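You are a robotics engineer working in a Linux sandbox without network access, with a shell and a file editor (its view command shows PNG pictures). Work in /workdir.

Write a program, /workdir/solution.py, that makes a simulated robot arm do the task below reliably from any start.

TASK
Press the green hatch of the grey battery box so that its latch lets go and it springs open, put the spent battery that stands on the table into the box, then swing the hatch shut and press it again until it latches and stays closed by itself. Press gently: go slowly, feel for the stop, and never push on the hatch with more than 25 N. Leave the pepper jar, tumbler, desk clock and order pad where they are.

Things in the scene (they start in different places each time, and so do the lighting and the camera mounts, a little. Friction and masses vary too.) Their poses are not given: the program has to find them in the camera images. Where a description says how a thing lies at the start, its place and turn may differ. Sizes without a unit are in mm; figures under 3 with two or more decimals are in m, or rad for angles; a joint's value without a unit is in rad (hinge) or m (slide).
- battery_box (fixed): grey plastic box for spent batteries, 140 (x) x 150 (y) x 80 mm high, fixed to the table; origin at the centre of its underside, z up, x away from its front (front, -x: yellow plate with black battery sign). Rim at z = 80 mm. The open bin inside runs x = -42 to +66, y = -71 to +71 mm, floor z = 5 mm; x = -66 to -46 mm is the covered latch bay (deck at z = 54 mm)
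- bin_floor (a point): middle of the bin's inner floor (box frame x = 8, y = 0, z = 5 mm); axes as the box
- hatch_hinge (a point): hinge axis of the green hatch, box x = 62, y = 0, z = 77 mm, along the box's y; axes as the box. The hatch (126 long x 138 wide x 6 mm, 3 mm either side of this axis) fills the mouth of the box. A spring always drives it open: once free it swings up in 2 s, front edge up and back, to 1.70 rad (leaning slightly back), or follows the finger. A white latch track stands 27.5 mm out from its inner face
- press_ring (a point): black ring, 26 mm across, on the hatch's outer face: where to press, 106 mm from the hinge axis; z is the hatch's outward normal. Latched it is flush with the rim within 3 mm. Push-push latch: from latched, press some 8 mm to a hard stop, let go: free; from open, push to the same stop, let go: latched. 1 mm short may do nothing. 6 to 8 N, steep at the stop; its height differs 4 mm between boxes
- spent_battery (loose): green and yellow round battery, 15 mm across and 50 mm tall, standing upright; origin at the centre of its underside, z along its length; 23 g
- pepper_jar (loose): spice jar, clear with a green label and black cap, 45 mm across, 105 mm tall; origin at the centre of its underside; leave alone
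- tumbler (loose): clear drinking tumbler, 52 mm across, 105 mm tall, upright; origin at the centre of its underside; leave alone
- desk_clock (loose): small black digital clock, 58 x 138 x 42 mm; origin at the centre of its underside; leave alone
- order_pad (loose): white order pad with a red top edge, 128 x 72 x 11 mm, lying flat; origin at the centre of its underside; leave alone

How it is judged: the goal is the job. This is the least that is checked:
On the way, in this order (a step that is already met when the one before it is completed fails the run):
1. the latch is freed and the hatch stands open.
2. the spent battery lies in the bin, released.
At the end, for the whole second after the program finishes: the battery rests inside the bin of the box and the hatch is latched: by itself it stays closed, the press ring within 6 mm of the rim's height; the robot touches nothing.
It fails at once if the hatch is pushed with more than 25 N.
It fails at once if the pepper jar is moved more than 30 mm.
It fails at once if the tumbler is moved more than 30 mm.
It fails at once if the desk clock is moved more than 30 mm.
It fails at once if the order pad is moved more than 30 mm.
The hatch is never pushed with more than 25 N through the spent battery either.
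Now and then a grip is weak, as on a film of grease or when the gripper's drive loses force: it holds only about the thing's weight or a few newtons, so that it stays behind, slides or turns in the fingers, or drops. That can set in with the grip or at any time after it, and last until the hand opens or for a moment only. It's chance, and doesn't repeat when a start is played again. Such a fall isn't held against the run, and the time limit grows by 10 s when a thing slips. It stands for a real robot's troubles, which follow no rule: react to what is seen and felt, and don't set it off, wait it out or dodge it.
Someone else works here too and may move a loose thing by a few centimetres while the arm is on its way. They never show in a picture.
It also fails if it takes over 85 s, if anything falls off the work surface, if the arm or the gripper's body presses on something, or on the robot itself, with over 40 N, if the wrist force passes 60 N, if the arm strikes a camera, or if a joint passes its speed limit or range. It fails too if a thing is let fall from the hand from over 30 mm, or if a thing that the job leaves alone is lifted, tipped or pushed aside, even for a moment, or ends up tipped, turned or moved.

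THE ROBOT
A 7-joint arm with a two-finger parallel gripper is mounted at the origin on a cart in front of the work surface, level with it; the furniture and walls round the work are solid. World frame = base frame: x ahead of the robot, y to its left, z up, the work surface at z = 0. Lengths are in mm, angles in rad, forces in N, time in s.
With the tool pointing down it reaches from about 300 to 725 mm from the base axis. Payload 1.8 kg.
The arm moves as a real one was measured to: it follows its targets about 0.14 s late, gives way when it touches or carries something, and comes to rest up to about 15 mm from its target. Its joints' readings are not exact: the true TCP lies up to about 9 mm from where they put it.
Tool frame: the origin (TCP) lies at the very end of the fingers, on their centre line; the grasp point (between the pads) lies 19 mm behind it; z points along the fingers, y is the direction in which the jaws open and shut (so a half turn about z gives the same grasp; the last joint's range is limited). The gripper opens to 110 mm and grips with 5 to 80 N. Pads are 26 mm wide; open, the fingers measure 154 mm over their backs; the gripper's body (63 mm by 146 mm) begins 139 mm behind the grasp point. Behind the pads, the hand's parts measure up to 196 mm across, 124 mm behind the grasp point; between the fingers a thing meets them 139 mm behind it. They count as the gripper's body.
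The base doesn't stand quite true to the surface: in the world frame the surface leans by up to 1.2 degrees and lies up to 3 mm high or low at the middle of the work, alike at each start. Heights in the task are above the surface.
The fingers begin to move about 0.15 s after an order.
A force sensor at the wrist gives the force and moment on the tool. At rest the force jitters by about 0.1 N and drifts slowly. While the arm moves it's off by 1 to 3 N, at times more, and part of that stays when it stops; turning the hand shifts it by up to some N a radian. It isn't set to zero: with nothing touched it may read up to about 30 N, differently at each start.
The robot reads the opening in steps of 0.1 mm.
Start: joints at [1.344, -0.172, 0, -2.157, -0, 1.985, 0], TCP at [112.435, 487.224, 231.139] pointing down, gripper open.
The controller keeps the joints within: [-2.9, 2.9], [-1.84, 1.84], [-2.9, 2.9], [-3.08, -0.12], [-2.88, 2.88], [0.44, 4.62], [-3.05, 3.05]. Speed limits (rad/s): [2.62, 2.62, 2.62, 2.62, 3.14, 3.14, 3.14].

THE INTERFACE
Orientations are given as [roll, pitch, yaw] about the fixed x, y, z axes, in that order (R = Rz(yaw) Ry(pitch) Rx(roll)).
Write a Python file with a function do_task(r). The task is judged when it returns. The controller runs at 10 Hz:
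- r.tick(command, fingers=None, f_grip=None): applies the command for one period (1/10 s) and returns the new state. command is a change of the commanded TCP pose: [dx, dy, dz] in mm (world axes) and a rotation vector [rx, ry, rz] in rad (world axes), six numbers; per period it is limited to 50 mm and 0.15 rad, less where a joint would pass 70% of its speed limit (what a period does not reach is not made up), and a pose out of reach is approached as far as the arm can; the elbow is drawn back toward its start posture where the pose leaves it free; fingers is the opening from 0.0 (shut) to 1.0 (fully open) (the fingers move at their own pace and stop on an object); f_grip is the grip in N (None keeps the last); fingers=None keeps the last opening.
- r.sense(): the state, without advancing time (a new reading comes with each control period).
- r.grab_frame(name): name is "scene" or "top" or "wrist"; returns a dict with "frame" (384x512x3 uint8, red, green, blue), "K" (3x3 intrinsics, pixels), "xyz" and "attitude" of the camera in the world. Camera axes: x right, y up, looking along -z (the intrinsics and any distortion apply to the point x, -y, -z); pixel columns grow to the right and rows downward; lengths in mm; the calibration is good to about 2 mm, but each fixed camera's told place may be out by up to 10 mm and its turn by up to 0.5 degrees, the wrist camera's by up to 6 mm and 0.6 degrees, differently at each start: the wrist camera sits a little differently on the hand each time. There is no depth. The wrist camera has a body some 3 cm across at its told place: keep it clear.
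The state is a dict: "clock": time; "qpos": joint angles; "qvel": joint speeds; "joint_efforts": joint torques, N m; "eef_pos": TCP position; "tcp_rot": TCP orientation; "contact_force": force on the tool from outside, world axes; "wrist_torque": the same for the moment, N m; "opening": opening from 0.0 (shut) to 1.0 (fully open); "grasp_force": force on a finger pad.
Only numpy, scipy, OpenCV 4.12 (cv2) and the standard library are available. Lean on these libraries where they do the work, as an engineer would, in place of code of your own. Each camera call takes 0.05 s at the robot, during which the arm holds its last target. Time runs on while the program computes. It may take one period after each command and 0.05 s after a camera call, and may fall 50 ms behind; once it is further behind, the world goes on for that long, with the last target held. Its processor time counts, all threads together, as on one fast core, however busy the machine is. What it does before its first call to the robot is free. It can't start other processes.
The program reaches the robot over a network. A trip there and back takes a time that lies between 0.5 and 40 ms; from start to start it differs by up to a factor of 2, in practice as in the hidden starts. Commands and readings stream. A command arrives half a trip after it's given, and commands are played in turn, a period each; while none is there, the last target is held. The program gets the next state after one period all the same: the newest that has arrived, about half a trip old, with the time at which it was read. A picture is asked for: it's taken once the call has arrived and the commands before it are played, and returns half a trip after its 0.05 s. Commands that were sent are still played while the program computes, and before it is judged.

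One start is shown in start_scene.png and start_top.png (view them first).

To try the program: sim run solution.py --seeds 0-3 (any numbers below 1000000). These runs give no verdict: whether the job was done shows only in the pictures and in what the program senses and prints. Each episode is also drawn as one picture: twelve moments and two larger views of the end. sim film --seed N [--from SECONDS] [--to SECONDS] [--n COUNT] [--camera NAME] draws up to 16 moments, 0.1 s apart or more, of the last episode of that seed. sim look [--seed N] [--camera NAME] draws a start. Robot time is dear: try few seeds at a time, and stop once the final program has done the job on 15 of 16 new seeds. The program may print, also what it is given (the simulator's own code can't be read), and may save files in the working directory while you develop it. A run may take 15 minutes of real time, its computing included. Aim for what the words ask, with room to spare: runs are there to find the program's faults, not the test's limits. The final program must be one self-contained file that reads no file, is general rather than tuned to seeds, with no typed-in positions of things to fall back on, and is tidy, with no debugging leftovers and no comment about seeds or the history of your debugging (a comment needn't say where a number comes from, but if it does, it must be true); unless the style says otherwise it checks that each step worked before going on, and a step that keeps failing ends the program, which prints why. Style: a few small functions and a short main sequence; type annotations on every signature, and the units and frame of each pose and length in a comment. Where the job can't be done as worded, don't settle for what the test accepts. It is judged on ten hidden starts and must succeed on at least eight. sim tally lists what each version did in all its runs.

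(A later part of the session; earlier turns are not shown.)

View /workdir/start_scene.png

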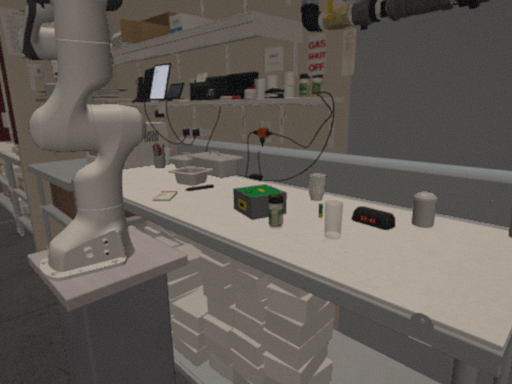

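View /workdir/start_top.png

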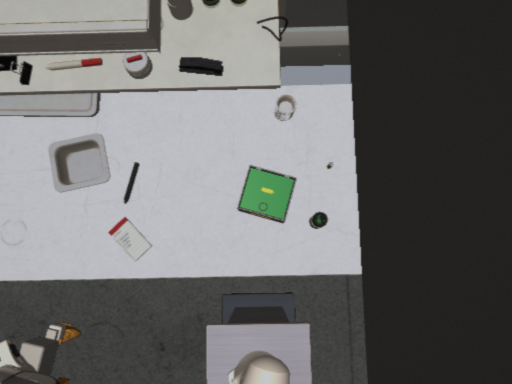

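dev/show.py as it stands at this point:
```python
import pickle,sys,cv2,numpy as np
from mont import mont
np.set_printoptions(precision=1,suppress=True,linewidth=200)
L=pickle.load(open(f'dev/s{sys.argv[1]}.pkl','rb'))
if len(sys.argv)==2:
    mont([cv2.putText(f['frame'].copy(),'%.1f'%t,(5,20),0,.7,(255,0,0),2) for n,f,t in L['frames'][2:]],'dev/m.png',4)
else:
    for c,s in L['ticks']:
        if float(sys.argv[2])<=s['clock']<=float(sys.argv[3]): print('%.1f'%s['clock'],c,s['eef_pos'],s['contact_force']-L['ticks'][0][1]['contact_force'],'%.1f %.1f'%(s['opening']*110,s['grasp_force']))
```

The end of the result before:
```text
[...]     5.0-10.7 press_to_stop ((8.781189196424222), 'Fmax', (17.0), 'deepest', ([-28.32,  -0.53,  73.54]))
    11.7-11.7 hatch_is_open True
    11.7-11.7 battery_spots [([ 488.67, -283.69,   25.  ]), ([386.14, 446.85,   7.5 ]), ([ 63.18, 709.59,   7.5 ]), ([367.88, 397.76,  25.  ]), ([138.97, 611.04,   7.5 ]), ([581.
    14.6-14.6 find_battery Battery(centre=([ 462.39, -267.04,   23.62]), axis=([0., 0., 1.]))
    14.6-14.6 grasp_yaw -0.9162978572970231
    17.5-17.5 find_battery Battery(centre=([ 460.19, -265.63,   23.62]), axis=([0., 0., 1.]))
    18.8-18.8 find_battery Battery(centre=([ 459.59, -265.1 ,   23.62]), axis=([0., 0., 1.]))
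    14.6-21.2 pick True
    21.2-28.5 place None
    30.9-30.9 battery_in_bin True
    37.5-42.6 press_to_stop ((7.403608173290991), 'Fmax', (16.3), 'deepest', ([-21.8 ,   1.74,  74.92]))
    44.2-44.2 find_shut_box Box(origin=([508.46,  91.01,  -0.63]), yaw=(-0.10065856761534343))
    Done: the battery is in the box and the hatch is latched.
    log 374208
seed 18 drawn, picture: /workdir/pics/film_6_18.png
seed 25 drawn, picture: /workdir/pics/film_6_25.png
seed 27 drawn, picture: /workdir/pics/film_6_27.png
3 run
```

```bash
cd /workdir; python3 dev/show.py 25; cp dev/m.png dev/m2.png; python3 dev/show.py 18; python3 dev/show.py 25 17 41 | awk 'NR%3==0'
```

View /workdir/dev/m.png

View /workdir/dev/m2.png

```text
17.2 [ 507.2 -267.    75.2] [ 504.7 -267.8   74.1] [-0.1  0.2  0.7] 40.0 0.0
17.6 [ 506.8 -268.    64.7] [ 505.1 -268.8   72.2] [-0.2 -0.2  1.1] 40.0 0.0
17.9 [ 506.8 -267.9   54.2] [ 504.6 -268.8   60.9] [-0.2  0.3  0.5] 40.0 0.0
18.2 [ 506.9 -267.9   43.7] [ 504.8 -268.7   49.9] [ 0.1 -0.1  0.4] 40.0 0.0
18.5 [ 506.8 -267.9   33.2] [ 504.9 -268.7   39.7] [-0.4  0.3  0.1] 40.0 0.0
18.8 [ 506.8 -267.9   22.7] [ 504.9 -268.7   29.2] [-0.2 -0.4  0.3] 40.0 0.0
19.1 [ 506.8 -267.9   22.7] [ 504.6 -268.5   23. ] [-0.  -0.   0.6] 40.0 0.0
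19.4 [ 506.8 -267.9   22.7] [ 504.8 -268.5   23. ] [-0.1 -0.2  0.7] 11.8 30.0
19.7 [ 506.8 -267.9   26.7] [ 504.8 -268.5   23. ] [-0.  -0.1  1. ] 11.8 30.0
20.0 [ 506.8 -267.9   72.5] [ 506.5 -269.2   33.7] [ 0.7  1.1 -2. ] 11.8 30.0
20.3 [ 506.8 -267.9  133.7] [ 509.2 -269.9   95.8] [ 0.8 -0.5 -0.3] 11.8 30.0
20.6 [ 506.8 -267.9  164.2] [ 508.5 -269.   152.1] [-0.6  0.3  0.7] 11.8 30.0
20.9 [ 501.5 -261.4  164.2] [ 508.4 -268.7  159.9] [-0.2 -0.6 -0.1] 11.8 30.0
21.2 [ 498.9 -253.7  164.2] [ 504.3 -263.2  156.9] [-0.3 -0.5  0.1] 11.8 30.0
21.5 [ 502.5 -205.2  164.2] [ 503.7 -239.   158.3] [ 0.3 -1.  -1.4] 11.8 30.0
21.8 [ 507.3 -140.6  164.2] [ 511.4 -173.3  158. ] [-0.6 -1.9  0.8] 11.8 30.0
22.1 [ 509.7 -108.3  164.2] [ 513.8 -117.2  159. ] [-0.   1.8 -0.7] 11.8 30.0
22.4 [ 509.7 -108.3  132.6] [ 512.5 -110.   151.4] [0.3 0.3 0.9] 11.8 30.0
22.7 [ 509.7 -108.3   79.8] [ 507.8 -110.   107.3] [-1.5 -0.6  1.3] 11.8 30.0
23.0 [ 509.7 -108.3   64.2] [ 506.4 -107.7   63.3] [-0.5 -1.2 -1.4] 11.8 30.0
23.3 [ 509.7 -108.3   64.2] [ 506.9 -107.7   59.8] [-0.1  0.1 -0. ] 11.8 30.0
23.6 [ 510.  -108.9   56.7] [ 507.8 -108.2   60. ] [-0.4 -0.2  0.6] 11.8 30.0
23.9 [ 509.8 -109.1   49.2] [ 508.5 -108.8   55.3] [-0.2  0.2  0.3] 11.8 30.0
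24.2 [ 509.5 -109.2   41.7] [ 508.1 -108.8   46.7] [-0.6  0.4  0.3] 11.8 30.0
24.5 [ 509.3 -109.4   34.2] [ 508.1 -108.9   39.3] [-0.2  0.   0.6] 11.8 30.0
24.8 [ 509.2 -109.4   26.7] [ 508.  -108.9   31.9] [ 0.2 -0.  -0.3] 11.8 30.0
25.1 [ 509.1 -109.5   19.2] [ 508.8 -109.1   26.1] [-0.8  0.2  4.6] 11.8 30.0
25.4 [ 509.1 -109.5   21.6] [ 509.  -109.1   26. ] [-1.5  0.7  6.1] 11.8 30.0
25.7 [ 509.1 -109.5   26.4] [ 509.  -109.1   26. ] [-1.6  0.5  5.9] 11.8 30.0
26.0 [ 509.1 -109.5   26.4] [ 508.9 -109.5   26. ] [ 0.1 -0.   0.8] 39.7 0.0
26.3 [ 509.1 -109.5   39.6] [ 508.9 -109.7   26. ] [0.2 0.  0.2] 40.0 0.0
26.6 [ 509.1 -109.5   95. ] [ 510.2 -110.3   50.8] [ 0.1  0.3 -2.1] 40.0 0.0
26.9 [ 509.1 -109.5  165.6] [ 512.2 -111.5  124.1] [ 0.7 -1.3  0.9] 40.0 0.0
27.2 [ 509.1 -109.5  221. ] [ 510.4 -111.5  193.9] [ 1.6 -0.1  0.4] 40.0 0.0
27.5 [ 506.3 -112.3  232.5] [ 510.7 -111.8  228.1] [-0.1 -0.1  0.5] 40.0 0.0
27.8 [ 476.5 -142.2  214.2] [ 499.6 -124.2  221.8] [ 0.1 -0.   0.7] 0.6 0.0
28.1 [ 446.8 -172.1  195.9] [ 465.5 -157.4  197.6] [-0.5 -1.1  0.4] 0.5 0.0
28.4 [ 444.  -174.9  194.2] [ 449.1 -172.   188.3] [-0.3  0.1  0.3] 0.5 0.0
28.7 [ 444.  -174.9  208.3] [ 449.9 -171.4  191.4] [-0.2  0.  -0.2] 0.5 0.0
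29.0 [ 444.  -174.9  234.2] [ 448.6 -169.4  214.9] [0.1 0.1 0.6] 0.5 0.0
29.3 [ 471.9 -166.   234.2] [ 454.4 -167.4  230.7] [-0.2 -0.4  0.5] 0.5 0.0
29.6 [ 533.3 -146.4  234.2] [ 492.1 -157.3  234.9] [ 0.2 -0.4  0.8] 0.5 0.0
29.9 [ 594.7 -126.8  234.2] [ 556.6 -137.7  233. ] [ 0.6 -1.6  0.5] 0.5 0.0
30.2 [ 622.6 -117.9  234.2] [ 605.  -122.   230.1] [1.1 0.4 0.1] 0.5 0.0
30.5 [ 622.6 -117.9  220.7] [ 615.7 -120.5  226.2] [-0.5 -0.5  1.3] 0.5 0.0
30.8 [ 622.6 -117.9  195.6] [ 620.2 -121.4  209. ] [-0.2 -0.3  1.2] 0.5 0.0
31.1 [ 622.6 -117.9  182.1] [ 620.3 -121.2  184.3] [-0.4  0.1  0.1] 0.5 0.0
31.4 [ 622.9 -117.2  182.5] [ 620.4 -120.8  180.2] [-0.2 -0.   0.7] 0.5 0.0
31.7 [ 623.2 -115.8  183.2] [ 620.8 -119.   180.3] [-0.2  0.1  0.3] 0.5 0.0
32.0 [ 617.9 -115.4  185.1] [ 620.9 -118.6  180.2] [-0.2  0.   0.2] 0.5 0.0
32.3 [ 601.5 -114.2  189.2] [ 616.2 -119.8  180.4] [ 0.6 -0.8  0.1] 0.5 0.0
32.6 [ 584.6 -113.   190.6] [ 600.5 -119.   184.4] [ 1.  -0.7  0.4] 0.5 0.7
32.9 [ 567.8 -111.7  189.3] [ 586.7 -118.   186.2] [ 1.6 -0.7  0.4] 0.5 1.0
33.2 [ 551.3 -110.5  185.4] [ 571.4 -117.   185.4] [1.8 0.5 1.4] 0.5 1.2
33.5 [ 535.7 -109.3  178.8] [ 557.4 -116.   183. ] [2.8 0.1 2.9] 0.5 1.5
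33.8 [ 521.3 -108.3  169.8] [ 543.8 -115.2  177.6] [ 2.6 -0.1  3.7] 0.5 1.8
34.1 [ 508.6 -107.3  158.6] [ 530.5 -114.4  169.1] [1.4 0.7 4.7] 0.5 2.1
34.4 [ 497.7 -106.5  145.6] [ 518.6 -113.7  158.4] [ 1.8 -0.1  5. ] 0.5 2.4
34.7 [ 489.1 -105.9  130.9] [ 508.1 -113.1  145.7] [ 1.  -0.4  7.5] 0.5 2.8
35.0 [ 483.  -105.4  115.1] [ 498.8 -112.5  131.3] [ 0.2 -0.7  6.8] 0.5 3.1
35.3 [ 479.4 -105.2   98.5] [ 491.7 -112.1  118.2] [ 0.4 -0.8  6.9] 0.5 3.2
35.6 [ 478.8 -105.1   90.1] [ 488.  -111.9  108.5] [ 0.9 -0.8  6.3] 0.5 3.1
35.9 [ 478.8 -105.1   85.9] [ 486.8 -111.9  103.5] [ 0.7 -0.8  6.9] 0.5 3.1
36.2 [ 478.8 -105.1   81.7] [ 486.  -111.9   99.3] [ 0.3 -0.9  7. ] 0.5 3.2
36.5 [ 478.8 -105.1   77.5] [ 485.3 -111.8   95.1] [-0.2 -1.3  7.4] 0.5 3.2
36.8 [ 478.8 -105.1   73.3] [ 484.8 -111.8   91. ] [-0.5 -0.7  8. ] 0.5 3.5
37.1 [ 478.8 -105.1   69.1] [ 484.5 -111.8   87.3] [-0.1 -0.8  8. ] 0.5 3.6
37.4 [ 478.8 -105.1   64.9] [ 484.3 -111.8   82.8] [-1.1 -0.7  8.1] 0.5 3.5
37.7 [ 478.8 -105.1   60.7] [ 484.3 -111.9   79.2] [-1.7 -0.6 10.1] 0.5 4.9
38.0 [ 478.8 -105.1   56.5] [ 484.5 -111.9   78.9] [-3.3 -0.4 13.4] 0.5 6.5
38.3 [ 478.8 -105.1   55.1] [ 484.5 -111.9   78.7] [-4.6 -0.1 15.5] 0.5 7.7
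38.6 [ 478.8 -105.1   63.3] [ 484.5 -111.9   78.7] [-4.8 -0.3 15.6] 0.5 7.7
38.9 [ 478.8 -105.1   81.4] [ 484.3 -111.8   79.8] [-0.9 -1.   6.6] 0.5 3.2
39.2 [ 478.8 -105.1   99.4] [ 483.1 -111.    88.8] [0.3 0.2 0.4] 0.5 0.0
39.5 [ 478.8 -105.1  107.6] [ 479.1 -109.    95.8] [0.2 0.1 0.7] 0.5 0.0
39.8 [ 466.1 -104.2  111.4] [ 477.4 -108.5  100.9] [-0.1 -0.4  0. ] 0.5 0.0
40.1 [ 440.7 -102.3  119.1] [ 462.5 -106.5  107.2] [0.6 0.2 0.1] 0.5 0.0
40.4 [ 421.6 -100.9  124.8] [ 437.4 -102.9  116.2] [-0.1  0.9  0.1] 0.5 0.0
40.7 [ 425.9 -101.2  139.2] [ 424.5 -100.   122.4] [-1.1 -0.2  0.1] 0.5 0.0
```

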